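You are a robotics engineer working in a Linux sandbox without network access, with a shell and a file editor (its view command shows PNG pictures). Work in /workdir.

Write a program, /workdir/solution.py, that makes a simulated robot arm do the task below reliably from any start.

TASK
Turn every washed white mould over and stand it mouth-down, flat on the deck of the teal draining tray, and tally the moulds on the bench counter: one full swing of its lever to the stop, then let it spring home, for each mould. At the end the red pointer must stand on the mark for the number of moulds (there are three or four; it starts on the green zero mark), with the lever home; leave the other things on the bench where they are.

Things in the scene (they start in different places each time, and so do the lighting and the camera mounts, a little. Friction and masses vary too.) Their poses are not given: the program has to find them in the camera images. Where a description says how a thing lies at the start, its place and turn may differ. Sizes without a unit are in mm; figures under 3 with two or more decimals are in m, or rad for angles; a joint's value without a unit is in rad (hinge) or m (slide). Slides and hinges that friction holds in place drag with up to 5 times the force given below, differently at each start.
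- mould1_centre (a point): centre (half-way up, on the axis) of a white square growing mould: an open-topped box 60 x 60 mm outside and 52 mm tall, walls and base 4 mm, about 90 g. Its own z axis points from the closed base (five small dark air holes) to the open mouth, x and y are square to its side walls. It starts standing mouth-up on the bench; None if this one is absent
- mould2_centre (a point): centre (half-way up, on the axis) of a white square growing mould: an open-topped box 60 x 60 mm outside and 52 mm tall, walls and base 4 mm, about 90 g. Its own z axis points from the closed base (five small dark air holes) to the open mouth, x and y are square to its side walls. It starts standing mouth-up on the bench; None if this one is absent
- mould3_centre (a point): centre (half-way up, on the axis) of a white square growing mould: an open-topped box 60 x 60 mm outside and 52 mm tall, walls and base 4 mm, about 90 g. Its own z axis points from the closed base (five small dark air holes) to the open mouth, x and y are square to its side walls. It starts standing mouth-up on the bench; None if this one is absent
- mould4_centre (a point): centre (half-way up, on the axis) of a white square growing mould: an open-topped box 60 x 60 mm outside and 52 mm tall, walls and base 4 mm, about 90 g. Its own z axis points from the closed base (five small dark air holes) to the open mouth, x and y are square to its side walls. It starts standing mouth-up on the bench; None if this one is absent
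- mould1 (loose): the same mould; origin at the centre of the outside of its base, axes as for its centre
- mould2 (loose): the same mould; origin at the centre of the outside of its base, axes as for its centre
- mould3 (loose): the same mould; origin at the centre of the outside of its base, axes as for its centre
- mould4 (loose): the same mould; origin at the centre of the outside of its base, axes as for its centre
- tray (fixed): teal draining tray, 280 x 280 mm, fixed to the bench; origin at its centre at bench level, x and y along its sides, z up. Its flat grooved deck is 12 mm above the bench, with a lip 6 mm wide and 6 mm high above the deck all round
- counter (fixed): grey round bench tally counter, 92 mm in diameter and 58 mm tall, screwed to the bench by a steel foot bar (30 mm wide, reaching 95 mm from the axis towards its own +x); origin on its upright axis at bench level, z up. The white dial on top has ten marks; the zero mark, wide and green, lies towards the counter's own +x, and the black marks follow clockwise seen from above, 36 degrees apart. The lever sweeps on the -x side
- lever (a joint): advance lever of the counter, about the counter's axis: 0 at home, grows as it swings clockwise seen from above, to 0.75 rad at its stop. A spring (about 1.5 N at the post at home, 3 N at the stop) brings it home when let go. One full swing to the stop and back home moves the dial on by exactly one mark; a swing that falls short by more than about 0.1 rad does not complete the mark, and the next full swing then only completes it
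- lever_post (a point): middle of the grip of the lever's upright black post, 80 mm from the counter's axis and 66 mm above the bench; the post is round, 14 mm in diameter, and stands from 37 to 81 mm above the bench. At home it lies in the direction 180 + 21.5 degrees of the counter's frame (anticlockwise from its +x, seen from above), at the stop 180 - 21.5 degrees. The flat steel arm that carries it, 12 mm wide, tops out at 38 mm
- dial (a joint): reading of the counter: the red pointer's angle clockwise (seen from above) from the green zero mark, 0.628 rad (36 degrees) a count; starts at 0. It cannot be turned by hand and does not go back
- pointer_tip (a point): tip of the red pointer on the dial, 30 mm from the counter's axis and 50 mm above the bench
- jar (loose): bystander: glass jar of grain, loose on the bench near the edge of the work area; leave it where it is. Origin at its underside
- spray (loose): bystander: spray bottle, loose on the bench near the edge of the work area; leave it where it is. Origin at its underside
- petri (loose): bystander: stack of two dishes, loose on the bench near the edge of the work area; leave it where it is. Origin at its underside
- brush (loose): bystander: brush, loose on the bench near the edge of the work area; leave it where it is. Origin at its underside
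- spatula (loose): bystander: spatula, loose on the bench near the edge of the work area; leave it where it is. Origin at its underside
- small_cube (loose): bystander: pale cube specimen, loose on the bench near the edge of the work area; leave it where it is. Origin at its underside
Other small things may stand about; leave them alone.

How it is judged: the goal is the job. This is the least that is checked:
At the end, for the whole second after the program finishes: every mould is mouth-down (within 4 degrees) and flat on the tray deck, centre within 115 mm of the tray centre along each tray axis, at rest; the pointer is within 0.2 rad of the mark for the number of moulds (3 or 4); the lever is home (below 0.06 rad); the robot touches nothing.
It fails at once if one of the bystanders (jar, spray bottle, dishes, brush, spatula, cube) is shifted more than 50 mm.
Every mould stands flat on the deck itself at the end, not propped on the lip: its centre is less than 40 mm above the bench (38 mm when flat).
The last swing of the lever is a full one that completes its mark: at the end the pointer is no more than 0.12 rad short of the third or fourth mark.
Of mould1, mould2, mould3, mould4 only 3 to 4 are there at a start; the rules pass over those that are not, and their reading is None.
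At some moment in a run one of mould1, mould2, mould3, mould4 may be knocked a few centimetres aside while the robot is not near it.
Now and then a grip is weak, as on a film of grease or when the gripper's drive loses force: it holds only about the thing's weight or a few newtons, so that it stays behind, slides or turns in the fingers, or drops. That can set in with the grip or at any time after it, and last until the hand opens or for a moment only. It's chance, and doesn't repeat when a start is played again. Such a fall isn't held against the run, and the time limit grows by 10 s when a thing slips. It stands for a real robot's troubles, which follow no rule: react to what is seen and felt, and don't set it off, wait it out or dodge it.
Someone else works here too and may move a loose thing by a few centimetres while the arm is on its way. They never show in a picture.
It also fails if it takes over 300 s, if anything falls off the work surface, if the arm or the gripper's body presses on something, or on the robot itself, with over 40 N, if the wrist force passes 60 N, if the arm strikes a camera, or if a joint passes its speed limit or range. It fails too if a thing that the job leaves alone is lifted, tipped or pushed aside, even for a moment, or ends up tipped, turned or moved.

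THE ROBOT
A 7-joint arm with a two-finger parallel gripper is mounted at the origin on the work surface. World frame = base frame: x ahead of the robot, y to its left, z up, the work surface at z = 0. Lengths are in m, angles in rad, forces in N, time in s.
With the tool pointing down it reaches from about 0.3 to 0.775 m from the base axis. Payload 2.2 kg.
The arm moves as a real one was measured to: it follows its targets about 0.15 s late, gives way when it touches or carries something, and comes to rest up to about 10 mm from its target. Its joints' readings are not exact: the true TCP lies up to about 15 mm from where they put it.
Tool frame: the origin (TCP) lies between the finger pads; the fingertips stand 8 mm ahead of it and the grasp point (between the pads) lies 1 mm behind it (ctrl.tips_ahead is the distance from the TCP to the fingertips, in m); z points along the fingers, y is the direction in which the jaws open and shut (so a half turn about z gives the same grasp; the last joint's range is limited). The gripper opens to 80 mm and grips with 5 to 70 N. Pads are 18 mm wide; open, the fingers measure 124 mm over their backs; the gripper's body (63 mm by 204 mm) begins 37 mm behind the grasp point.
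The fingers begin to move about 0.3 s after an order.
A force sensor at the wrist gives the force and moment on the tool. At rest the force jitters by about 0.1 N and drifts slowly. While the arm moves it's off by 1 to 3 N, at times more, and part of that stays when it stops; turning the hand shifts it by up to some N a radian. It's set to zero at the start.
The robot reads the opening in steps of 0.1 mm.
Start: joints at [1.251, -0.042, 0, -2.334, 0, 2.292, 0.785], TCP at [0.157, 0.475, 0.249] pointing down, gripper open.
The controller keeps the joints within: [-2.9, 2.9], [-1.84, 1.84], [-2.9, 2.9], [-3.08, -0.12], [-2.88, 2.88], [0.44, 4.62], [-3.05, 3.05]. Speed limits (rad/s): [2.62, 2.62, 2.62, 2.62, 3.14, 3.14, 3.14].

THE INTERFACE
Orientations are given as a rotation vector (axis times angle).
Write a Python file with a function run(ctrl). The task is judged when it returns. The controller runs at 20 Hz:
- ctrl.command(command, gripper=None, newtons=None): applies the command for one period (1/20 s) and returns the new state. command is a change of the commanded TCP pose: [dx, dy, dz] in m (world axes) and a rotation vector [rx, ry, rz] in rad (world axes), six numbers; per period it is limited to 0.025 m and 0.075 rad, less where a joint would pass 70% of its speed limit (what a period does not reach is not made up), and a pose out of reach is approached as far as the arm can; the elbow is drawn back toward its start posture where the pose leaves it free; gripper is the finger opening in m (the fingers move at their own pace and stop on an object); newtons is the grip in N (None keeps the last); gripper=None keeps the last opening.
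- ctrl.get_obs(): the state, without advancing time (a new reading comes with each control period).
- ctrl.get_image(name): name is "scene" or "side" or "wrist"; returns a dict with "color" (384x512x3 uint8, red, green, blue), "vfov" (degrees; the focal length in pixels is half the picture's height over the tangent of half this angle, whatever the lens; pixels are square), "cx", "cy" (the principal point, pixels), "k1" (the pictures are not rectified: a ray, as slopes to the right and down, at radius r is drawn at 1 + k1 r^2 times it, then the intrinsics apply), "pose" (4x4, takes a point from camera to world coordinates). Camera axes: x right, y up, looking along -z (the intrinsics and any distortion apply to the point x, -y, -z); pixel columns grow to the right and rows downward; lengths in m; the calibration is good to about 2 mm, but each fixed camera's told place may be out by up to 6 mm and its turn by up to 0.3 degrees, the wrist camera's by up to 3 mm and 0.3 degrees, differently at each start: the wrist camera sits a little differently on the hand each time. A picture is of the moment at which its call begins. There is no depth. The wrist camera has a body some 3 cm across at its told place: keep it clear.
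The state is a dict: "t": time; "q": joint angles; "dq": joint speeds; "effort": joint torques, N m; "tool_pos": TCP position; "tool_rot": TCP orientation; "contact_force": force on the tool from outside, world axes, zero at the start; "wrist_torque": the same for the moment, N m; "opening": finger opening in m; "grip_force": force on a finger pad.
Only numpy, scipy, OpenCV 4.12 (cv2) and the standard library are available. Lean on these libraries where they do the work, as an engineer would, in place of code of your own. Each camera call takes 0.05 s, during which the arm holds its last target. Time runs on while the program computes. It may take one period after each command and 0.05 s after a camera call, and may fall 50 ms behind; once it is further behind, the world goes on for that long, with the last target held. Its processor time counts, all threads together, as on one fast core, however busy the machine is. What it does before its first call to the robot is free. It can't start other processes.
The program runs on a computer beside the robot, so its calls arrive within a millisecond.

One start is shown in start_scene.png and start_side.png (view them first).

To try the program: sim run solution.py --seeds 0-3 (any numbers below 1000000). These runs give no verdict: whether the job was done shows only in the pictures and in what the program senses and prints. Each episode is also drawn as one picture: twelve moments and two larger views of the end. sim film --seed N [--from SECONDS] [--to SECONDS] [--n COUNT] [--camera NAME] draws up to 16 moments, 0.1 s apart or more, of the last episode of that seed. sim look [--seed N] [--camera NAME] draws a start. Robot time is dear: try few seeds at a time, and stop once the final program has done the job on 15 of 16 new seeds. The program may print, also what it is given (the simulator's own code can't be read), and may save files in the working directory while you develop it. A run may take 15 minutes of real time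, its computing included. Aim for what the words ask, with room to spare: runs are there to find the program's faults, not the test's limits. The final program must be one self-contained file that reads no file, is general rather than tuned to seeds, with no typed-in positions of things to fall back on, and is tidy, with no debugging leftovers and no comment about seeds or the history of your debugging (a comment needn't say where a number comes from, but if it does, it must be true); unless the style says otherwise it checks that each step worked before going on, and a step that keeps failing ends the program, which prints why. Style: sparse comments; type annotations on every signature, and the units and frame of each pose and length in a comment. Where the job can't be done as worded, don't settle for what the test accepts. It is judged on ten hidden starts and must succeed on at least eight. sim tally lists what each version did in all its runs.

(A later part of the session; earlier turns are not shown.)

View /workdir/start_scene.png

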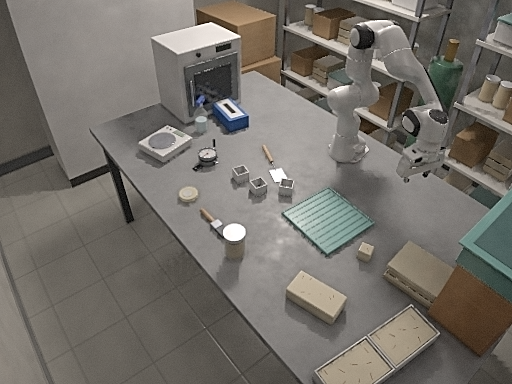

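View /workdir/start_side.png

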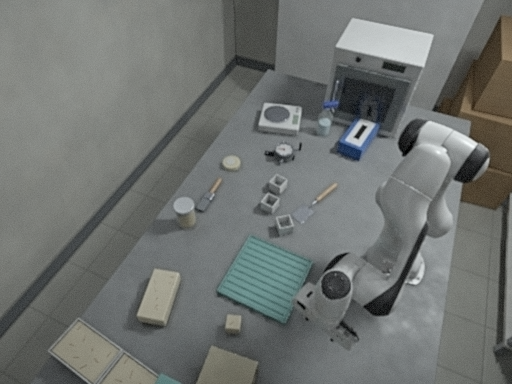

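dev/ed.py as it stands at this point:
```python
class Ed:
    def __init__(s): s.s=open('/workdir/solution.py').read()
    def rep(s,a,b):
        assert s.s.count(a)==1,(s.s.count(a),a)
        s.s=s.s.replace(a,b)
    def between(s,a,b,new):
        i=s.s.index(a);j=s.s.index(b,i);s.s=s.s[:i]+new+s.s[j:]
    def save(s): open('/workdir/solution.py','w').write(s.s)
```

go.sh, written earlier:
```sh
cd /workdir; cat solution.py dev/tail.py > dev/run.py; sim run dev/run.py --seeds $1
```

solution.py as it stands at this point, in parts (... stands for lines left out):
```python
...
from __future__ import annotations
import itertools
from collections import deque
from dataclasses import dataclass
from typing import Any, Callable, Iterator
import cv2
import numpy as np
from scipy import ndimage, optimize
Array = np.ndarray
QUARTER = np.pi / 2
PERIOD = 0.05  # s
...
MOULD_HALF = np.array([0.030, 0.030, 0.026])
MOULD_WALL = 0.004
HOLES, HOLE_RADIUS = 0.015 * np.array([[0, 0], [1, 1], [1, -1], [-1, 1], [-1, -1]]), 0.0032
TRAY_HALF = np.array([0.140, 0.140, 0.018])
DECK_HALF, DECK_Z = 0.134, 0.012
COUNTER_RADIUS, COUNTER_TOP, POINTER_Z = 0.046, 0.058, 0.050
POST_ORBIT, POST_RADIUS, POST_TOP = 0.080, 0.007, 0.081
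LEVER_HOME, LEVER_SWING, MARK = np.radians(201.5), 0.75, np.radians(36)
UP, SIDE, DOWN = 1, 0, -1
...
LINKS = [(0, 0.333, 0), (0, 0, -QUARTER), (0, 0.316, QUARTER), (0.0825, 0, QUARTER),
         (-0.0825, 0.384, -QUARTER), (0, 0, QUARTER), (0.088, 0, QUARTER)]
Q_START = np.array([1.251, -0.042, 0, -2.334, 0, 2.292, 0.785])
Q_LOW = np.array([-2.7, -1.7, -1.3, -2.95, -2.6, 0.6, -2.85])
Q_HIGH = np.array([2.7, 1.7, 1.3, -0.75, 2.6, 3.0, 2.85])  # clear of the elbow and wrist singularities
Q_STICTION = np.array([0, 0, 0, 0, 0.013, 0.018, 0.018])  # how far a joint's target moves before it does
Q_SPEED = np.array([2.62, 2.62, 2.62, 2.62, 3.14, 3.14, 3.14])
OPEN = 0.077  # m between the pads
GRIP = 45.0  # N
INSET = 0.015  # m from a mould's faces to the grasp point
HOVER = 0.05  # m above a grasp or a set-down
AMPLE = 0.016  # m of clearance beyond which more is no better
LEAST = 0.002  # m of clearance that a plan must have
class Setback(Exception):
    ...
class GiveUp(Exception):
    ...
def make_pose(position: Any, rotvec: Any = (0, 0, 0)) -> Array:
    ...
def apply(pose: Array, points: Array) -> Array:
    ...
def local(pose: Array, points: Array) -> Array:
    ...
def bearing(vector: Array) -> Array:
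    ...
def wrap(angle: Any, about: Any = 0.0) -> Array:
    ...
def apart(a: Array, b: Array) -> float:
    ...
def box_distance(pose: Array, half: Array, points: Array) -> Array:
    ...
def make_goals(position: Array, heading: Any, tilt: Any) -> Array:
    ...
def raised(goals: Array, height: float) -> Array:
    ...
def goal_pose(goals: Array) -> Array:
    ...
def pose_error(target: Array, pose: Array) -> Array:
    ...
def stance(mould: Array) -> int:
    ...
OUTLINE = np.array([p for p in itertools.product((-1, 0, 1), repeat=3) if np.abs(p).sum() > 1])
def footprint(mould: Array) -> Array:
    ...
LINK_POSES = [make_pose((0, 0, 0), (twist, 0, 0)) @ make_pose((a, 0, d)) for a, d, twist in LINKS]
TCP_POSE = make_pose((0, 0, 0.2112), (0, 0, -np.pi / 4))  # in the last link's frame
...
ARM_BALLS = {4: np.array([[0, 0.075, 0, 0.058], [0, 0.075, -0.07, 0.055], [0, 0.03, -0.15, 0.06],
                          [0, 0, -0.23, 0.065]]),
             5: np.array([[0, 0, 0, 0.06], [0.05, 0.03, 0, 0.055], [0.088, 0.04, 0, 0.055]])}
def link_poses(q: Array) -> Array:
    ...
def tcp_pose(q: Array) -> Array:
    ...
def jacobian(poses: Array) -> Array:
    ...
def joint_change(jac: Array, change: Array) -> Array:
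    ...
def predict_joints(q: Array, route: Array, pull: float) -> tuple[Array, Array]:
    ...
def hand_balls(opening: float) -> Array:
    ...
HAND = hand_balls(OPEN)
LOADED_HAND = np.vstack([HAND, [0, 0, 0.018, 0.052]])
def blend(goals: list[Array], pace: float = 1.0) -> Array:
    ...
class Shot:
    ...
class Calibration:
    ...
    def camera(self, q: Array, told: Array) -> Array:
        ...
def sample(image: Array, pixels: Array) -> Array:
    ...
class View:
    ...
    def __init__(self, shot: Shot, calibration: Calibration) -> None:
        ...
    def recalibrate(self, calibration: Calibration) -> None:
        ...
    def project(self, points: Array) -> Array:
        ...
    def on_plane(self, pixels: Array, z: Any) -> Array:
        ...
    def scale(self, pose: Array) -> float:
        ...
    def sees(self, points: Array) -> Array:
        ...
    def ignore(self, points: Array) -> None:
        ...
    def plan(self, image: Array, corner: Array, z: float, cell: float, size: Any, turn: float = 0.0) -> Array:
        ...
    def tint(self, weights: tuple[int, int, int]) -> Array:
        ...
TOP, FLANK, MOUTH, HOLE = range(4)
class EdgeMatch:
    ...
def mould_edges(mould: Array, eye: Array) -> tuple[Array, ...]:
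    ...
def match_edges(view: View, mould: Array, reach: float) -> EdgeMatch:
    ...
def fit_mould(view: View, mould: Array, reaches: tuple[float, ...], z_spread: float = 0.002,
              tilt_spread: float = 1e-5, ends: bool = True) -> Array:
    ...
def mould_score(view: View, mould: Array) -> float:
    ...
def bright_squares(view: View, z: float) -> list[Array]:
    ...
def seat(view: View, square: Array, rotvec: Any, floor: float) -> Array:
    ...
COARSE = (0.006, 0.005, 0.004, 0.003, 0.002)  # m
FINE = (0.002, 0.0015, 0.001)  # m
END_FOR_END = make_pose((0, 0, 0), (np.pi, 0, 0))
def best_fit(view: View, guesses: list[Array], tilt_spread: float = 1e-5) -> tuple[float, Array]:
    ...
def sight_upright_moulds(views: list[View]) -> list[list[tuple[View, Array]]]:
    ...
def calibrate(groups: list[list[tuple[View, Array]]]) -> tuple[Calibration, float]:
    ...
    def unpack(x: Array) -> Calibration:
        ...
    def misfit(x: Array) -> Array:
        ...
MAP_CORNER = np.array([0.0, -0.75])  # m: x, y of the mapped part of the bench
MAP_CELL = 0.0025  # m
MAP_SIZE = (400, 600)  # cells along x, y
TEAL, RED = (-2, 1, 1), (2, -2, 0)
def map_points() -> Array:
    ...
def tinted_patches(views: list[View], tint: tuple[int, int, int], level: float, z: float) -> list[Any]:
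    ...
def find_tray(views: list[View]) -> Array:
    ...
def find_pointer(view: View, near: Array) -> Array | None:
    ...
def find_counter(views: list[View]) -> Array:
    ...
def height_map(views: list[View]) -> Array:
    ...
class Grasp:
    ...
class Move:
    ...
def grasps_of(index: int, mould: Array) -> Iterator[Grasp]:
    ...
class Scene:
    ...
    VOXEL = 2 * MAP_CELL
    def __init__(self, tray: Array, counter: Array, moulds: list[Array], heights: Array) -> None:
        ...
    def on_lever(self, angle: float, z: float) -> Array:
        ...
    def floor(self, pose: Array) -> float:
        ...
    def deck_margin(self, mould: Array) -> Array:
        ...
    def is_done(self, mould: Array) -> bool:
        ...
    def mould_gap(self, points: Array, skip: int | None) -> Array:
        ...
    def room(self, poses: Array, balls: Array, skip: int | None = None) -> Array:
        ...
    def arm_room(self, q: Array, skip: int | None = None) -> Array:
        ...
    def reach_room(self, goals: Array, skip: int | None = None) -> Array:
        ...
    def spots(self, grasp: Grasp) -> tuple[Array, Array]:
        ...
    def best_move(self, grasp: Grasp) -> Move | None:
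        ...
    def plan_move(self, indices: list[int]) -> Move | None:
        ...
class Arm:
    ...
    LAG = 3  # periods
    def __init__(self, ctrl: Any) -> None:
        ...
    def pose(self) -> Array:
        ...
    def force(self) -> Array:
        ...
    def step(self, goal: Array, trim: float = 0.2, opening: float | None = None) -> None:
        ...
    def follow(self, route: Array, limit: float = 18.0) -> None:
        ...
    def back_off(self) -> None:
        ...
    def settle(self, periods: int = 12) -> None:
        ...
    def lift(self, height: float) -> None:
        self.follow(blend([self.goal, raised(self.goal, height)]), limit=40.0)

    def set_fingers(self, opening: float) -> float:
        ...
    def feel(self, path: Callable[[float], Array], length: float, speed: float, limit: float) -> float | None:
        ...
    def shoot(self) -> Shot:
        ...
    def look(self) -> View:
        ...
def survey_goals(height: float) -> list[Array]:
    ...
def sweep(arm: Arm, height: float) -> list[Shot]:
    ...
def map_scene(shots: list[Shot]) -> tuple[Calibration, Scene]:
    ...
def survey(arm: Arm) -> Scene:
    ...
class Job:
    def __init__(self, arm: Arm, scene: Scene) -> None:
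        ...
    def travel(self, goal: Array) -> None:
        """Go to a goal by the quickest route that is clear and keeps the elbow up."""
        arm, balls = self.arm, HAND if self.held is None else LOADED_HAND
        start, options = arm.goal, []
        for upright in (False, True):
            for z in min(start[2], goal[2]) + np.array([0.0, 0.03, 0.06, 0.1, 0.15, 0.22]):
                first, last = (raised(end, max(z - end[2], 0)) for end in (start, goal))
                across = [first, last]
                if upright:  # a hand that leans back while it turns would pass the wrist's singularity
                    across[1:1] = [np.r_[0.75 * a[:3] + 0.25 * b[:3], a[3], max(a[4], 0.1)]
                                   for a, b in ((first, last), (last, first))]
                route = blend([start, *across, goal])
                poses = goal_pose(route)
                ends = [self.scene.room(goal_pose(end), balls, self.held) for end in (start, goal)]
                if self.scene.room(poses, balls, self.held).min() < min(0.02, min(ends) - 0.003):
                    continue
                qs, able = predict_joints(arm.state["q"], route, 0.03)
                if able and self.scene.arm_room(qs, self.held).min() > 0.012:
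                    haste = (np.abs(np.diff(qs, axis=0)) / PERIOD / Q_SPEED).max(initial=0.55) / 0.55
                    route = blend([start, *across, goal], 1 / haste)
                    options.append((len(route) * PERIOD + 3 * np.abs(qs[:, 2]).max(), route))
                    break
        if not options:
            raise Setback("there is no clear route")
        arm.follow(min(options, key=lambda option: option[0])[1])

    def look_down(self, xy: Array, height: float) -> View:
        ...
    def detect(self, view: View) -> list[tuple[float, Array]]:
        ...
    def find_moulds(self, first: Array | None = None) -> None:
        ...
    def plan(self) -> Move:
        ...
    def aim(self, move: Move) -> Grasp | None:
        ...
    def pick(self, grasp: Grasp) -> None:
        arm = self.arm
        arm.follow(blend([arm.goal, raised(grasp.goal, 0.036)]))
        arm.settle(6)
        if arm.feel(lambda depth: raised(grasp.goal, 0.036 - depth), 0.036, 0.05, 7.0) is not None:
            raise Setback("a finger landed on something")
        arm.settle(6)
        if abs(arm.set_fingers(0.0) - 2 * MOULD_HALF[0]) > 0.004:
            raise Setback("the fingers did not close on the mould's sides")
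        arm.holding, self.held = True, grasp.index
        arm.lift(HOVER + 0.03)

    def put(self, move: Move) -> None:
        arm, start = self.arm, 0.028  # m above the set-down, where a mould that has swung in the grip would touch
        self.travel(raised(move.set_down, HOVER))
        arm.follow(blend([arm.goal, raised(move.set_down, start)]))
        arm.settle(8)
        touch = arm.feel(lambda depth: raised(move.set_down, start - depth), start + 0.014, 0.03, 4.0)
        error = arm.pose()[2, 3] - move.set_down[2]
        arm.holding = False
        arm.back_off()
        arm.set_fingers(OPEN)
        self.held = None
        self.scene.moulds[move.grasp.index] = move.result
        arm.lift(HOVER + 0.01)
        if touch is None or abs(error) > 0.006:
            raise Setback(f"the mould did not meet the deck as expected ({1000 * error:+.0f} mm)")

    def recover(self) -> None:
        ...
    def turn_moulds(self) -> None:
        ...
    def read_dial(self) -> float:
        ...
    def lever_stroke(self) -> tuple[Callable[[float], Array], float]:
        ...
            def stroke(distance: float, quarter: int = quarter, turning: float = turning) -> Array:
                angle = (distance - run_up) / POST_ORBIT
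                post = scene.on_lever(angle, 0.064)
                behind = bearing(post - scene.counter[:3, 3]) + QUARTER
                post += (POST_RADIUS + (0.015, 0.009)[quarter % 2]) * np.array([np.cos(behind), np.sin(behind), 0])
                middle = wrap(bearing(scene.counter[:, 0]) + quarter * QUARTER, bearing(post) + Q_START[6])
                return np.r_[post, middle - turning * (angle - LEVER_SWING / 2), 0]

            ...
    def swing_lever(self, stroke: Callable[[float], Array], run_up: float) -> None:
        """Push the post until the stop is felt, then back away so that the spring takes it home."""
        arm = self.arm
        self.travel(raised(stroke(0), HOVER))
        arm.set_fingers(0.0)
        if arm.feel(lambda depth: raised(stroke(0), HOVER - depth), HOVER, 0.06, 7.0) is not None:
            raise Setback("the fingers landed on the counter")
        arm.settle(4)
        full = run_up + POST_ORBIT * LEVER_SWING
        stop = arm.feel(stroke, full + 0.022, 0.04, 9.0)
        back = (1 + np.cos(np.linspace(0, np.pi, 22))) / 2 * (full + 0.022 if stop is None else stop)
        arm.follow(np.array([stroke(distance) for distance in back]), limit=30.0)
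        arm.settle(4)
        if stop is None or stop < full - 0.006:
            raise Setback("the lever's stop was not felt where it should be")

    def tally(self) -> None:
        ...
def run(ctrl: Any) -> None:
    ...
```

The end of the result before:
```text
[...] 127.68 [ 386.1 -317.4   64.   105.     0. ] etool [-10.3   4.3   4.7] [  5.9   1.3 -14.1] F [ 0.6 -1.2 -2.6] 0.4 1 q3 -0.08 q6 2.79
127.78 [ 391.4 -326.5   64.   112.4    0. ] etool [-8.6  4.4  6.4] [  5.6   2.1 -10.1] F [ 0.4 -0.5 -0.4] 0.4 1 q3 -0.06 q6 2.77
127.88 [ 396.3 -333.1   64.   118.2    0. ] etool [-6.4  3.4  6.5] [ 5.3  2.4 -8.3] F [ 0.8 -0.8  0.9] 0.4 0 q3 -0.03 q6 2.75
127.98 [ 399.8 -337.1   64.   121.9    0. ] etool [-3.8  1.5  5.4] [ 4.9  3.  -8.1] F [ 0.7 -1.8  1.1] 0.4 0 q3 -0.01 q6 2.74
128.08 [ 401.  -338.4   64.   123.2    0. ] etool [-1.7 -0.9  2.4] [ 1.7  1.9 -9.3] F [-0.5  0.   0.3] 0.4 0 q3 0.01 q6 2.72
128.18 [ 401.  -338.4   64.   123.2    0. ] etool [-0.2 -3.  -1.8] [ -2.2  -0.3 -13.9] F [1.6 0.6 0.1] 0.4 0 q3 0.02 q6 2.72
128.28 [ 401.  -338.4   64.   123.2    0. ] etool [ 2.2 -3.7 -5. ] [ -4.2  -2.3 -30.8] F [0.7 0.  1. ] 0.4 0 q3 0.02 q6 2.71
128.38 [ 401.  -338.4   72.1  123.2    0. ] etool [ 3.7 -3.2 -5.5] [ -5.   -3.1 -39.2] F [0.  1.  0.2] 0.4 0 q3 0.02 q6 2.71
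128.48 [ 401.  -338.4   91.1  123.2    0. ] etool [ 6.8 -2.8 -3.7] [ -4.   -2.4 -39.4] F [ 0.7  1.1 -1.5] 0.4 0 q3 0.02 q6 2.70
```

```bash
cd /workdir; python3 - <<'E'
import sys;sys.path.insert(0,'dev')
from ed import Ed
e=Ed()
e.between("                poses = goal_pose(route)\n","                qs, able = predict_joints(arm.state",'''                wanted = [room - 0.003 + 0.2 * np.linalg.norm((route - end) * [1, 1, 1, 0.15, 0.15], axis=1)
                          for end, room in zip((start, goal), end_rooms)]
                if (self.scene.room(goal_pose(route), balls, self.held) < np.min(wanted, 0).clip(max=0.035)).any():
                    continue
''')
e.rep("        start, options = arm.goal, []\n        for upright","        start, options = arm.goal, []\n        end_rooms = self.scene.room(goal_pose(np.array([start, goal])), balls, self.held)\n        for upright")
e.rep("self.scene.arm_room(qs, self.held).min() > 0.012","self.scene.arm_room(qs, self.held).min() > 0.015")
e.rep("raised(self.goal, height)]), limit=40.0)","raised(self.goal, height)], 0.55), limit=40.0)")
e.rep("0.036, 0.05, 7.0)","0.036, 0.04, 7.0)")
e.rep("arm.follow(blend([arm.goal, raised(grasp.goal, 0.036)]))\n        arm.settle(6)","arm.follow(blend([arm.goal, raised(grasp.goal, 0.036)], 0.6))\n        arm.settle(8)")
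e.rep("raised(move.set_down, start)]))","raised(move.set_down, start)], 0.6))")
e.rep("start + 0.014, 0.03, 4.0)","start + 0.014, 0.027, 4.0)")
e.rep("full + 0.022, 0.04, 9.0)","full + 0.022, 0.04, 13.0)")
e.rep("scene.on_lever(angle, 0.064)","scene.on_lever(angle, 0.066)")
e.save()
E
time sh dev/go.sh 27,6,14,12
```

```text
seed 27: ran (174.52 s, 7.38 s of it while the program computed)
  peaks (forces smoothed over 0.04 s; joint_speed as a share of its limit): {'wrist_N': 18.5, 'joint_speed': 0.6}; upsets: ['mould1 was moved 32 mm at 18.2 s']
  printed:
    cal [ 0.     9.678  3.05  -1.578 19.2   -4.442 -0.869] [-0.685 -0.207  2.519] tray [0.468 0.29 ] counter [ 0.57  -0.373] [array([ 0.429, -0.036,  0.026]), array([0.556, 0.035, 0.026]), array([0.712, 0.078, 0.026]), array([ 0.68 , -0.033,  0.026])]
    [11.3] plan m1 [0.571 0.037 0.037 0.137 0.349] room 16 -> [ 0.467  0.259  0.057  1.527 -1.222] merit 24 cpu 0.14
    [18.9] aim [ 0.262 -0.003  1.115  2.555  0.   ] sc 0.88 cpu 0.26
    [29.2]  feel 0.03105 0.042 [-5.89  -4.249 11.202] err [ 1.576  0.785 -5.046 -1.778 -2.078 13.287] grip 45.0 0.059739999999999994
    [30.7] plan m1 [0.468 0.281 0.057 1.527 0.524] room 16 -> [ 0.531  0.352  0.049  1.527 -1.047] merit 31 cpu 0.06
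    [34.6] aim [ -0.006  -1.054   1.284 -13.533  -0.   ] sc 0.97 cpu 0.33
    [42.9]  feel 0.03105 0.042 [-8.727 -4.621 14.237] err [ 2.493  1.383 -4.657  0.472 -5.592  1.688] grip 45.0 0.059739999999999994
    [45.8] detect ['0.99 -1@[532. 369.  40.] t0'] cpu 0.45
    [47.5] detect ['0.98 1@[655. -14.  27.] t0', '0.98 1@[714.  78.  27.] t0'] cpu 0.28
    [48.9] detect ['1.00 1@[431. -36.  27.] t0'] cpu 0.35
    [48.9] plan m2 [ 0.664 -0.002  0.038  0.924  0.349] room 16 -> [ 0.467  0.259  0.057  1.527 -1.222] merit 24 cpu 0.08
    [51.0] aim [-0.995 -0.371  0.12  -0.044 -0.   ] sc 0.84 cpu 0.27
    [60.5]  feel 0.02835 0.042 [-4.945 -3.707  9.59 ] err [ 0.901  0.059 -4.645 -0.543 -1.903  7.702] grip 45.0 0.059739999999999994
    [62.0] plan m2 [0.468 0.281 0.057 1.527 0.524] room 16 -> [ 0.41   0.337  0.049  1.527 -1.047] merit 29 cpu 0.14
    [65.4] aim [ 0.305  8.219  1.413 -0.6   -0.   ] sc 0.98 cpu 0.30
    [75.0]  feel 0.0324 0.042 [-9.303 -7.252 16.433] err [  0.876  -0.135  -5.278 -15.757  -0.837  -3.577] grip 44.9 0.059739999999999994
    [78.4] detect ['0.99 -1@[532. 369.  40.] t0', '0.97 -1@[412. 353.  40.] t0'] cpu 0.58
    [80.0] detect ['1.00 1@[714.  78.  28.] t0'] cpu 0.39
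    [81.5] detect ['1.00 1@[431. -36.  27.] t0'] cpu 0.34
    [81.5] plan m1 [0.7   0.083 0.039 2.767 0.349] room 16 -> [ 0.466  0.239  0.057  1.527 -1.222] merit 24 cpu 0.12
    [83.8] aim [-0.597  1.588  0.171 -1.405 -0.   ] sc 0.97 cpu 0.20
    [93.6]  feel 0.03375 0.042 [-1.03  -3.514  3.042] err [ 0.707  0.059 -3.656  1.019 -1.401  7.048] grip 45.0 0.059739999999999994
    [95.1] plan m1 [0.467 0.261 0.057 1.527 0.524] room 15 -> [ 0.525  0.212  0.049  1.527 -1.047] merit 25 cpu 0.14
    [99.0] aim [0.072 2.688 1.473 2.579 0.   ] sc 0.95 cpu 0.26
    [107.2]  feel 0.03105 0.042 [-5.909 -1.871 10.099] err [ 1.558  0.579 -4.816 -1.228 -2.221 11.041] grip 45.0 0.059739999999999994
    [110.2] detect ['0.97 -1@[525. 229.  39.] t0', '0.99 -1@[412. 353.  40.] t0', '0.98 -1@[532. 370.  40.] t0'] cpu 0.28
    [111.9] detect ['0.99 1@[431. -36.  27.] t0'] cpu 0.24
    [111.9] plan m0 [ 0.423 -0.049  0.038 -2.136  0.524] room 16 -> [ 0.405  0.221  0.057  1.527 -1.047] merit 16 cpu 0.10
    [117.2] aim [-1.75   1.755 -0.147 -5.055  0.   ] sc 0.95 cpu 0.27
    [132.8]  feel 0.0324 0.042 [-5.964 -3.595 12.147] err [ 0.703  2.32  -3.399 10.79  -0.935  0.017] grip 45.0 0.059739999999999994
    [134.4] plan m0 [0.406 0.243 0.057 1.527 0.436] room 14 -> [ 0.404  0.197  0.049  1.527 -1.134] merit 20 cpu 0.06
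    [138.6] aim [ 0.391 -4.616  1.081  5.165 -0.   ] sc 0.97 cpu 0.23
    [147.8]  feel 0.0297 0.042 [-3.844 -2.613  6.825] err [ 1.354  2.994 -2.743 16.923  0.85   8.906] grip 44.9 0.059739999999999994
    [151.1] detect ['0.95 -1@[525. 229.  39.] t0', '0.98 -1@[412. 353.  40.] t0', '0.97 -1@[532. 370.  40.] t0', '0.96 -1@[405. 209.  40.] t0'] cpu 0.64
    [154.1] read_dial -0.005108493387002045 cpu 0.12
    [159.9]  feel 0.088 0.094 [ -0.435 -13.543  -4.628] err [  4.     13.477  -1.059  18.813 -15.621 -59.462] grip 5.9 0.000412
    [164.2] read_dial 0.9929413310660118 cpu 0.06
    [170.0]  feel None 0.094 [-0.478  0.562 -0.803] err [-119.107   95.396    9.256 -181.787  -96.322  -21.194] grip 0.0 0.000412
    171 s: the lever's stop was not felt where it should be
    stopped: there is no clear route
    /workdir/dev/r_21986262.pkl
seed 6: ran (144.99 s, 6.59 s of it while the program computed)
  peaks (forces smoothed over 0.04 s; joint_speed as a share of its limit): {'wrist_N': 39.69, 'joint_speed': 0.79}; upsets: ['mould1 knocked at 21.8 s']
  printed:
    cal [-0.     8.925  4.876 -3.475 19.322 -3.77  -2.026] [-1.27   1.08  -0.183] tray [0.51  0.245] counter [ 0.52  -0.441] [array([ 0.678, -0.053,  0.026]), array([ 0.551, -0.238,  0.026]), array([ 0.644, -0.203,  0.026])]
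    [11.3] plan m0 [ 0.673 -0.068  0.037 -1.861  0.349] room 15 -> [ 0.51   0.234  0.057  1.521 -1.222] merit 21 cpu 0.12
    [19.8] aim [ 0.176 -0.741  0.658  1.619 -0.   ] sc 0.86 cpu 0.31
    [31.7]  feel 0.0351 0.042 [-1.528 -1.745  3.929] err [ 1.219  1.325 -8.416  8.5   -6.182 -1.586] grip 45.0 0.059739999999999994
    [33.2] plan m0 [0.511 0.256 0.057 1.521 0.524] room 16 -> [ 0.454  0.313  0.049  1.521 -1.047] merit 32 cpu 0.05
    [36.6] aim [ -1.433   0.687   0.787 -10.672  -0.   ] sc 0.96 cpu 0.32
    [45.6]  feel 0.0324 0.042 [-3.627 -2.51   7.713] err [ 1.267  0.524 -5.378 -0.675 -1.85  -2.745] grip 45.0 0.059739999999999994
    [48.8] detect ['0.94 -1@[453. 329.  39.] t0'] cpu 0.49
    [50.9] detect ['0.96 1@[ 644. -203.   27.] t0', '0.99 1@[ 565. -177.   27.] t0'] cpu 0.29
    [50.9] plan m0 [ 0.561 -0.163  0.038  1.84   0.524] room 14 -> [ 0.509  0.214  0.057  1.521 -1.047] merit 23 cpu 0.08
    [52.7] aim [-0.344  0.196 -0.61   2.394  0.   ] sc 0.86 cpu 0.23
    [60.8]  feel 0.0324 0.042 [-5.221 -3.056 11.98 ] err [ 0.834  0.411 -4.276 -2.728 -1.86  14.518] grip 44.9 0.059739999999999994
    [62.3] plan m0 [0.51  0.236 0.057 1.521 0.524] room 16 -> [ 0.574  0.307  0.049  1.521 -1.047] merit 31 cpu 0.04
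    [65.5] aim [-0.923  1.855  0.774 -7.049 -0.   ] sc 0.96 cpu 0.31
    [73.7]  feel 0.0297 0.042 [-7.799 -5.073 13.372] err [ 1.257  0.51  -4.316 -2.475 -1.026  6.476] grip 45.0 0.059739999999999994
    [76.4] detect ['0.95 -1@[454. 329.  39.] t0', '0.95 -1@[573. 323.  40.] t0'] cpu 0.51
    [78.5] detect ['0.97 1@[ 644. -204.   27.] t0'] cpu 0.13
    [78.5] plan m0 [ 0.659 -0.203  0.038  0.013  0.436] room 15 -> [ 0.509  0.214  0.057  1.521 -1.134] merit 21 cpu 0.03
    [81.0] aim [-0.2    0.505  0.012  0.694 -0.   ] sc 0.80 cpu 0.19
    [90.5]  feel 0.027000000000000003 0.042 [-1.733 -2.941  3.936] err [ 3.527  0.929 -5.369  1.705 -4.22   6.809] grip 44.9 0.059739999999999994
    92 s: the mould did not meet the deck as expected (+6 mm)
    [94.5] detect ['0.97 -1@[454. 329.  40.] t0', '1.00 0@[506. 221.  44.] t0', '0.97 -1@[573. 323.  40.] t0'] cpu 0.46
    [94.5] plan m0 [0.506 0.232 0.059 1.512 0.524] room 16 -> [ 0.567  0.167  0.049  1.521 -1.047] merit 26 cpu 0.07
    [96.3] aim [-0.184  0.658 -1.084  0.964 -0.   ] sc 0.96 cpu 0.21
    [104.2]  feel 0.03105 0.042 [-4.749 -1.715  8.653] err [ 1.106  0.15  -4.871 -2.583 -0.522  5.82 ] grip 45.0 0.059739999999999994
    [107.0] detect ['0.96 -1@[454. 329.  40.] t0', '0.98 -1@[566. 184.  40.] t0', '0.95 -1@[573. 323.  40.] t0'] cpu 0.32
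    [110.0] read_dial -0.0041394794450583475 cpu 0.09
    [115.3]  feel 0.08600000000000001 0.094 [ -3.415 -12.132  -0.43 ] err [  8.609  10.346  -1.162  11.072 -20.727 -58.374] grip 5.7 0.000412
    [120.0] read_dial 0.9754390967128307 cpu 0.06
    [125.7]  feel 0.08 0.094 [ -4.212 -13.343  -1.838] err [  4.613   5.837  -1.213   8.294 -15.653 -65.03 ] grip 8.1 0.000412
    [130.2] read_dial 1.9714970880982416 cpu 0.07
    [135.9]  feel 0.08 0.094 [ -4.061 -14.321  -2.441] err [  4.61    5.851  -1.219   8.339 -15.609 -65.041] grip 8.1 0.000412
    [140.6] read_dial 2.9716969277829657 cpu 0.06
    the dial reads 2.97
    [143.4] detect ['0.97 -1@[454. 329.  39.] t0', '0.97 -1@[573. 323.  40.] t0', '0.99 -1@[566. 184.  39.] t0'] cpu 0.28
    3 moulds are mouth-down on the tray and tallied
    /workdir/dev/r_21982596.pkl
seed 14: ran (140.45 s, 8.35 s of it while the program computed)
  peaks (forces smoothed over 0.04 s; joint_speed as a share of its limit): {'wrist_N': 7.19, 'joint_speed': 0.61}; upsets: ['mould4 knocked at 52.5 s']
  printed:
    cal [ 0.     8.585  4.02  -3.362 17.124 -2.905 -0.729] [-0.441  0.446  1.35 ] tray [0.431 0.375] counter [ 0.543 -0.272] [array([ 0.607, -0.029,  0.026]), array([ 0.417, -0.052,  0.026]), array([ 0.434, -0.173,  0.026])]
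    [11.3] plan m1 [ 0.427 -0.04   0.037  0.87   0.524] room 15 -> [ 0.442  0.373  0.057  3.007 -1.047] merit 23 cpu 0.11
    [18.4] aim [ 0.558 -1.483  1.459  3.194  0.   ] sc 0.75 cpu 0.26
    [28.4]  feel 0.03375 0.042 [-1.532 -2.301  9.699] err [ 2.465  2.702 -5.546  0.025  3.706  2.591] grip 44.9 0.059739999999999994
    [29.9] plan m1 [0.42  0.376 0.057 3.007 0.524] room 16 -> [ 0.374  0.443  0.049  3.007 -1.047] merit 31 cpu 0.05
    [32.6] aim [-0.888 -2.368  1.854 -3.732 -0.   ] sc 0.99 cpu 0.29
    [40.5]  feel 0.03105 0.042 [-1.009 -2.415  3.954] err [ 2.299  1.902 -4.059  2.309  0.186  3.747] grip 45.0 0.059739999999999994
    [43.2] detect ['0.98 -1@[361. 443.  40.] t0'] cpu 0.43
    [45.3] detect ['1.00 1@[610. -30.  27.] t0'] cpu 0.41
    [46.6] detect ['1.00 1@[ 436. -174.   26.] t0'] cpu 0.22
    [46.6] plan m1 [ 0.625 -0.028  0.038  0.151  0.436] room 15 -> [ 0.481  0.368  0.057  3.007 -1.134] merit 20 cpu 0.19
    51 s: the mould is not where it was
    [53.5] detect ['0.98 1@[607. -30.  27.] t0'] cpu 0.24
    [55.4] detect ['0.97 -1@[358. 444.  40.] t0'] cpu 0.33
    [57.6] detect ['0.97 1@[ 403. -146.   27.] t0'] cpu 0.27
    [57.6] plan m2 [ 0.414 -0.136  0.038  0.739  0.524] room 16 -> [ 0.462  0.371  0.057  3.007 -1.047] merit 22 cpu 0.08
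    [59.4] aim [ 0.565 -0.37   0.754  4.843  0.   ] sc 0.70 cpu 0.21
    [69.3]  feel 0.03375 0.042 [-1.143 -1.064  3.131] err [ 2.666  2.773 -5.85  -1.123  2.067  2.911] grip 44.9 0.059739999999999994
    [70.8] plan m2 [0.44  0.374 0.057 3.007 0.524] room 16 -> [ 0.358  0.324  0.049  3.007 -1.047] merit 31 cpu 0.04
    [73.4] aim [-0.983 -2.325  1.895 -2.152 -0.   ] sc 0.98 cpu 0.27
    [81.7]  feel 0.03645 0.042 [-1.419 -1.759  4.709] err [ 0.858  0.53  -5.197 -1.898  2.687  0.802] grip 45.0 0.059739999999999994
    [84.4] detect ['0.97 -1@[361. 443.  39.] t0', '0.96 -1@[342. 327.  40.] t0'] cpu 0.44
    [86.5] detect ['1.00 1@[610. -30.  27.] t0'] cpu 0.33
    [86.5] plan m0 [ 0.625 -0.028  0.038  0.152  0.436] room 15 -> [ 0.481  0.368  0.057  3.007 -1.134] merit 20 cpu 0.17
    91 s: the mould is not where it was
    [93.5] detect ['0.98 1@[607. -30.  27.] t0'] cpu 0.18
    [95.4] detect ['0.98 -1@[358. 444.  40.] t0', '0.96 -1@[339. 328.  39.] t0'] cpu 0.30
    [95.4] plan m0 [ 0.621 -0.027  0.038  0.151  0.524] room 14 -> [ 0.462  0.371  0.057  3.007 -1.047] merit 20 cpu 0.04
    98 s: the mould is not where it was
    [100.3] detect ['0.99 1@[607. -30.  27.] t0'] cpu 0.12
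    [102.2] detect ['0.98 -1@[358. 444.  40.] t0', '0.96 -1@[339. 328.  39.] t0'] cpu 0.44
    [102.2] plan m0 [ 0.621 -0.028  0.038  0.152  0.524] room 14 -> [ 0.462  0.371  0.057  3.007 -1.047] merit 20 cpu 0.07
    104 s: the mould is not where it was
    [107.2] detect ['0.99 1@[607. -30.  27.] t0'] cpu 0.12
    [109.0] detect ['0.98 -1@[358. 444.  40.] t0', '0.96 -1@[339. 328.  39.] t0'] cpu 0.39
    [109.0] plan m0 [ 0.621 -0.027  0.038  0.154  0.524] room 14 -> [ 0.462  0.371  0.057  3.007 -1.047] merit 20 cpu 0.06
    111 s: the mould is not where it was
    [114.0] detect ['0.99 1@[607. -30.  27.] t0'] cpu 0.11
    [115.8] detect ['0.98 -1@[358. 444.  40.] t0', '0.96 -1@[339. 328.  39.] t0'] cpu 0.25
    [115.8] plan m0 [ 0.621 -0.027  0.038  0.154  0.524] room 14 -> [ 0.462  0.371  0.057  3.007 -1.047] merit 20 cpu 0.04
    118 s: the mould is not where it was
    [120.9] detect ['0.99 1@[607. -30.  27.] t0'] cpu 0.23
    [122.8] detect ['0.98 -1@[358. 444.  40.] t0', '0.96 -1@[339. 328.  39.] t0'] cpu 0.26
    [122.8] plan m0 [ 0.621 -0.027  0.038  0.154  0.524] room 14 -> [ 0.462  0.371  0.057  3.007 -1.047] merit 20 cpu 0.04
    125 s: the mould is not where it was
    [127.8] detect ['0.99 1@[607. -30.  27.] t0'] cpu 0.23
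    [129.8] detect ['0.98 -1@[358. 444.  40.] t0', '0.96 -1@[339. 328.  39.] t0'] cpu 0.26
    [129.8] plan m0 [ 0.621 -0.027  0.038  0.154  0.524] room 14 -> [ 0.462  0.371  0.057  3.007 -1.047] merit 20 cpu 0.04
    132 s: the mould is not where it was
    [134.8] detect ['0.99 1@[607. -30.  27.] t0'] cpu 0.19
    [136.7] detect ['0.98 -1@[358. 444.  40.] t0', '0.96 -1@[339. 328.  39.] t0'] cpu 0.28
    [136.7] plan m0 [ 0.621 -0.027  0.038  0.154  0.524] room 14 -> [ 0.462  0.371  0.057  3.007 -1.047] merit 20 cpu 0.04
    139 s: the mould is not where it was
    stopped: turning the moulds keeps failing
    /workdir/dev/r_21981649.pkl
seed 12: ran (193.98 s, 9.63 s of it while the program computed)
  peaks (forces smoothed over 0.04 s; joint_speed as a share of its limit): {'wrist_N': 12.55, 'joint_speed': 0.62}; upsets: ['mould1 knocked at 16.7 s']
  printed:
    cal [-0.    10.684  3.515 -2.831 17.612 -3.816 -1.73 ] [0.17  1.224 0.424] tray [0.525 0.262] counter [ 0.503 -0.443] [array([ 0.513, -0.059,  0.026]), array([0.539, 0.047, 0.026]), array([ 0.605, -0.213,  0.026])]
    [11.3] plan m1 [0.552 0.055 0.037 0.59  0.524] room 16 -> [ 0.524  0.252  0.057  1.436 -1.047] merit 27 cpu 0.10
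    18 s: the mould is not where it was
    [21.2] detect ['0.97 1@[512. -59.  26.] t0', '1.00 1@[612.  57.  27.] t0'] cpu 0.45
    [22.5] detect ['0.99 1@[613.  56.  26.] t0'] cpu 0.56
    [23.8] detect ['0.97 1@[512. -59.  26.] t0', '1.00 1@[612.  56.  27.] t0'] cpu 0.46
    [25.5] detect ['0.97 1@[ 605. -212.   26.] t0', '0.95 1@[512. -59.  27.] t0'] cpu 0.47
    [25.5] plan m2 [ 0.501 -0.05   0.037  2.468  0.524] room 15 -> [ 0.524  0.252  0.057  1.436 -1.047] merit 26 cpu 0.10
    [28.8] aim [ -2.084   1.083  -0.752 -12.795   0.   ] sc 0.97 cpu 0.29
    [37.7]  feel 0.03375 0.042 [-7.617 -3.213 10.509] err [ 2.709  1.169 -4.897  4.513  0.123 -1.497] grip 45.0 0.059739999999999994
    [39.2] plan m2 [0.527 0.273 0.057 1.436 0.524] room 16 -> [ 0.475  0.335  0.049  1.436 -1.047] merit 31 cpu 0.05
    [42.5] aim [-1.781 -1.501 -0.366  1.385 -0.   ] sc 0.97 cpu 0.27
    [51.4]  feel 0.0297 0.042 [-3.197 -2.963  5.458] err [ 2.212  1.34  -4.919  7.763 -3.109  1.792] grip 44.9 0.059739999999999994
    [54.6] detect ['0.97 -1@[475. 350.  39.] t0'] cpu 0.58
    [56.0] detect ['1.00 1@[612.  57.  27.] t0'] cpu 0.39
    [57.4] detect ['1.00 1@[ 604. -212.   27.] t0'] cpu 0.29
    [57.4] plan m0 [ 0.62   0.044  0.038 -0.992  0.524] room 16 -> [ 0.521  0.232  0.057  1.436 -1.047] merit 25 cpu 0.10
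    [61.2] aim [ 0.387 -1.633 -1.171  1.824  0.   ] sc 0.96 cpu 0.30
    [72.1]  feel 0.0324 0.042 [-1.737 -1.74   3.321] err [ 1.545  1.447 -7.09   8.404 -2.361  3.612] grip 44.9 0.059739999999999994
    [73.6] plan m0 [0.524 0.253 0.057 1.436 0.436] room 16 -> [ 0.594  0.319  0.049  1.436 -1.134] merit 31 cpu 0.04
    [76.3] aim [ -0.574   1.258  -0.188 -18.547   0.   ] sc 0.96 cpu 0.22
    80 s: there is no clear route
    [82.2]  feel 0.08600000000000001 0.09681237195354375 [-7.565 -2.17  12.702] err [-0.153  0.127 -5.78  -1.561  0.617  0.237] grip 45.0 0.059739999999999994
    [85.2] detect ['1.00 0@[522. 242.  44.] t0', '0.97 -1@[475. 350.  39.] t0'] cpu 0.30
    [85.8] detect ['1.00 0@[522. 242.  44.] t0', '0.97 -1@[475. 350.  39.] t0'] cpu 0.27
    [87.8] detect ['0.99 1@[ 604. -212.   26.] t0'] cpu 0.23
    [87.8] plan m0 [0.523 0.253 0.059 1.413 0.436] room 16 -> [ 0.594  0.319  0.049  1.436 -1.134] merit 31 cpu 0.04
    [90.0] aim [ 0.188  0.935 -2.195 -3.088  0.   ] sc 0.96 cpu 0.19
    94 s: there is no clear route
    [95.9]  feel 0.08600000000000001 0.09677350546450011 [-4.889 -2.055  3.544] err [-0.113  0.046 -6.03  -2.195 -0.258 -1.814] grip 45.0 0.059739999999999994
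    [98.9] detect ['1.00 0@[522. 241.  44.] t0', '0.97 -1@[475. 350.  40.] t0'] cpu 0.70
    [99.8] detect ['1.00 0@[522. 241.  44.] t0', '0.97 -1@[475. 350.  39.] t0'] cpu 0.35
    [101.8] detect ['0.99 1@[ 604. -212.   26.] t0'] cpu 0.34
    [101.8] plan m0 [0.523 0.251 0.059 1.405 0.436] room 16 -> [ 0.594  0.319  0.049  1.436 -1.134] merit 31 cpu 0.05
    [104.1] aim [ 0.202  0.868 -1.746 -3.865  0.   ] sc 0.96 cpu 0.27
    108 s: there is no clear route
    [110.0]  feel 0.08600000000000001 0.0967638558002103 [-4.27  -1.937  2.822] err [-0.123  0.036 -6.054 -2.203 -0.188 -1.863] grip 45.0 0.059739999999999994
    [113.0] detect ['1.00 0@[521. 239.  44.] t0', '0.97 -1@[475. 350.  40.] t0'] cpu 0.41
    [113.7] detect ['1.00 0@[521. 239.  44.] t0', '0.97 -1@[475. 350.  39.] t0'] cpu 0.30
    [115.7] detect ['0.99 1@[ 604. -212.   27.] t0'] cpu 0.19
    [115.7] plan m0 [0.523 0.25  0.059 1.394 0.524] room 16 -> [ 0.594  0.319  0.049  1.436 -1.047] merit 31 cpu 0.03
    [118.0] aim [ 0.237  1.141 -1.911 -0.834 -0.   ] sc 0.98 cpu 0.23
    [126.6]  feel 0.0297 0.042 [-5.766 -5.063  9.545] err [ 2.672  0.913 -4.388  1.294 -4.822  2.461] grip 45.0 0.059739999999999994
    [129.5] detect ['0.99 -1@[594. 334.  40.] t0', '0.95 -1@[475. 350.  39.] t0'] cpu 0.39
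    [131.6] detect ['0.99 1@[ 604. -212.   27.] t0'] cpu 0.28
    [131.6] plan m0 [ 0.6   -0.197  0.038  1.813  0.524] room 16 -> [ 0.521  0.232  0.057  1.436 -1.047] merit 24 cpu 0.06
    [133.4] aim [-0.113  0.523 -1.045  0.619  0.   ] sc 0.97 cpu 0.16
    [141.6]  feel 0.03375 0.042 [-2.806 -0.709  4.49 ] err [ 1.256  0.311 -5.497 -2.622 -1.06   7.792] grip 45.0 0.059739999999999994
    [143.2] plan m0 [0.524 0.253 0.057 1.436 0.436] room 16 -> [ 0.575  0.18   0.049  1.436 -1.134] merit 26 cpu 0.09
    [146.4] aim [ 0.     0.681 -0.381 -4.681 -0.   ] sc 0.97 cpu 0.30
    [154.5]  feel 0.03105 0.042 [-4.603 -0.753  7.583] err [ 1.494  0.626 -5.238 -2.625 -2.48   6.786] grip 45.0 0.059739999999999994
    [157.5] detect ['0.93 -1@[576. 194.  40.] t0', '0.99 -1@[594. 334.  40.] t0', '0.96 -1@[475. 350.  40.] t0'] cpu 0.46
    [160.6] read_dial 0.0044576648222715435 cpu 0.11
    [165.8]  feel 0.08 0.094 [ -4.264 -13.008  -2.944] err [  4.254   5.314  -0.779   6.168 -21.177 -62.283] grip 8.4 0.000412
    [170.0] read_dial 0.9911651014696977 cpu 0.06
    [175.3]  feel 0.08 0.094 [ -4.233 -12.939  -1.749] err [  4.292   5.287  -0.892   5.98  -20.461 -61.939] grip 8.4 0.000412
    [179.5] read_dial 1.988895467629586 cpu 0.05
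    [184.8]  feel 0.08 0.094 [ -5.06  -12.369  -2.15 ] err [  4.295   5.284  -0.899   5.986 -20.428 -61.95 ] grip 8.4 0.000412
    [189.0] read_dial 3.001592711181129 cpu 0.05
    the dial reads 3.00
    [192.0] detect ['0.94 -1@[576. 194.  40.] t0', '0.99 -1@[594. 334.  39.] t0', '0.98 -1@[474. 350.  39.] t0'] cpu 0.68
    3 moulds are mouth-down on the tray and tallied
    /workdir/dev/r_21986948.pkl
seed 6 drawn, picture: /workdir/pics/film_12_6.png
seed 12 drawn, picture: /workdir/pics/film_12_12.png
seed 14 drawn, picture: /workdir/pics/film_12_14.png
seed 27 drawn, picture: /workdir/pics/film_12_27.png
4 run

real	3m36.355s
user	0m0.048s
sys	0m0.014s
```

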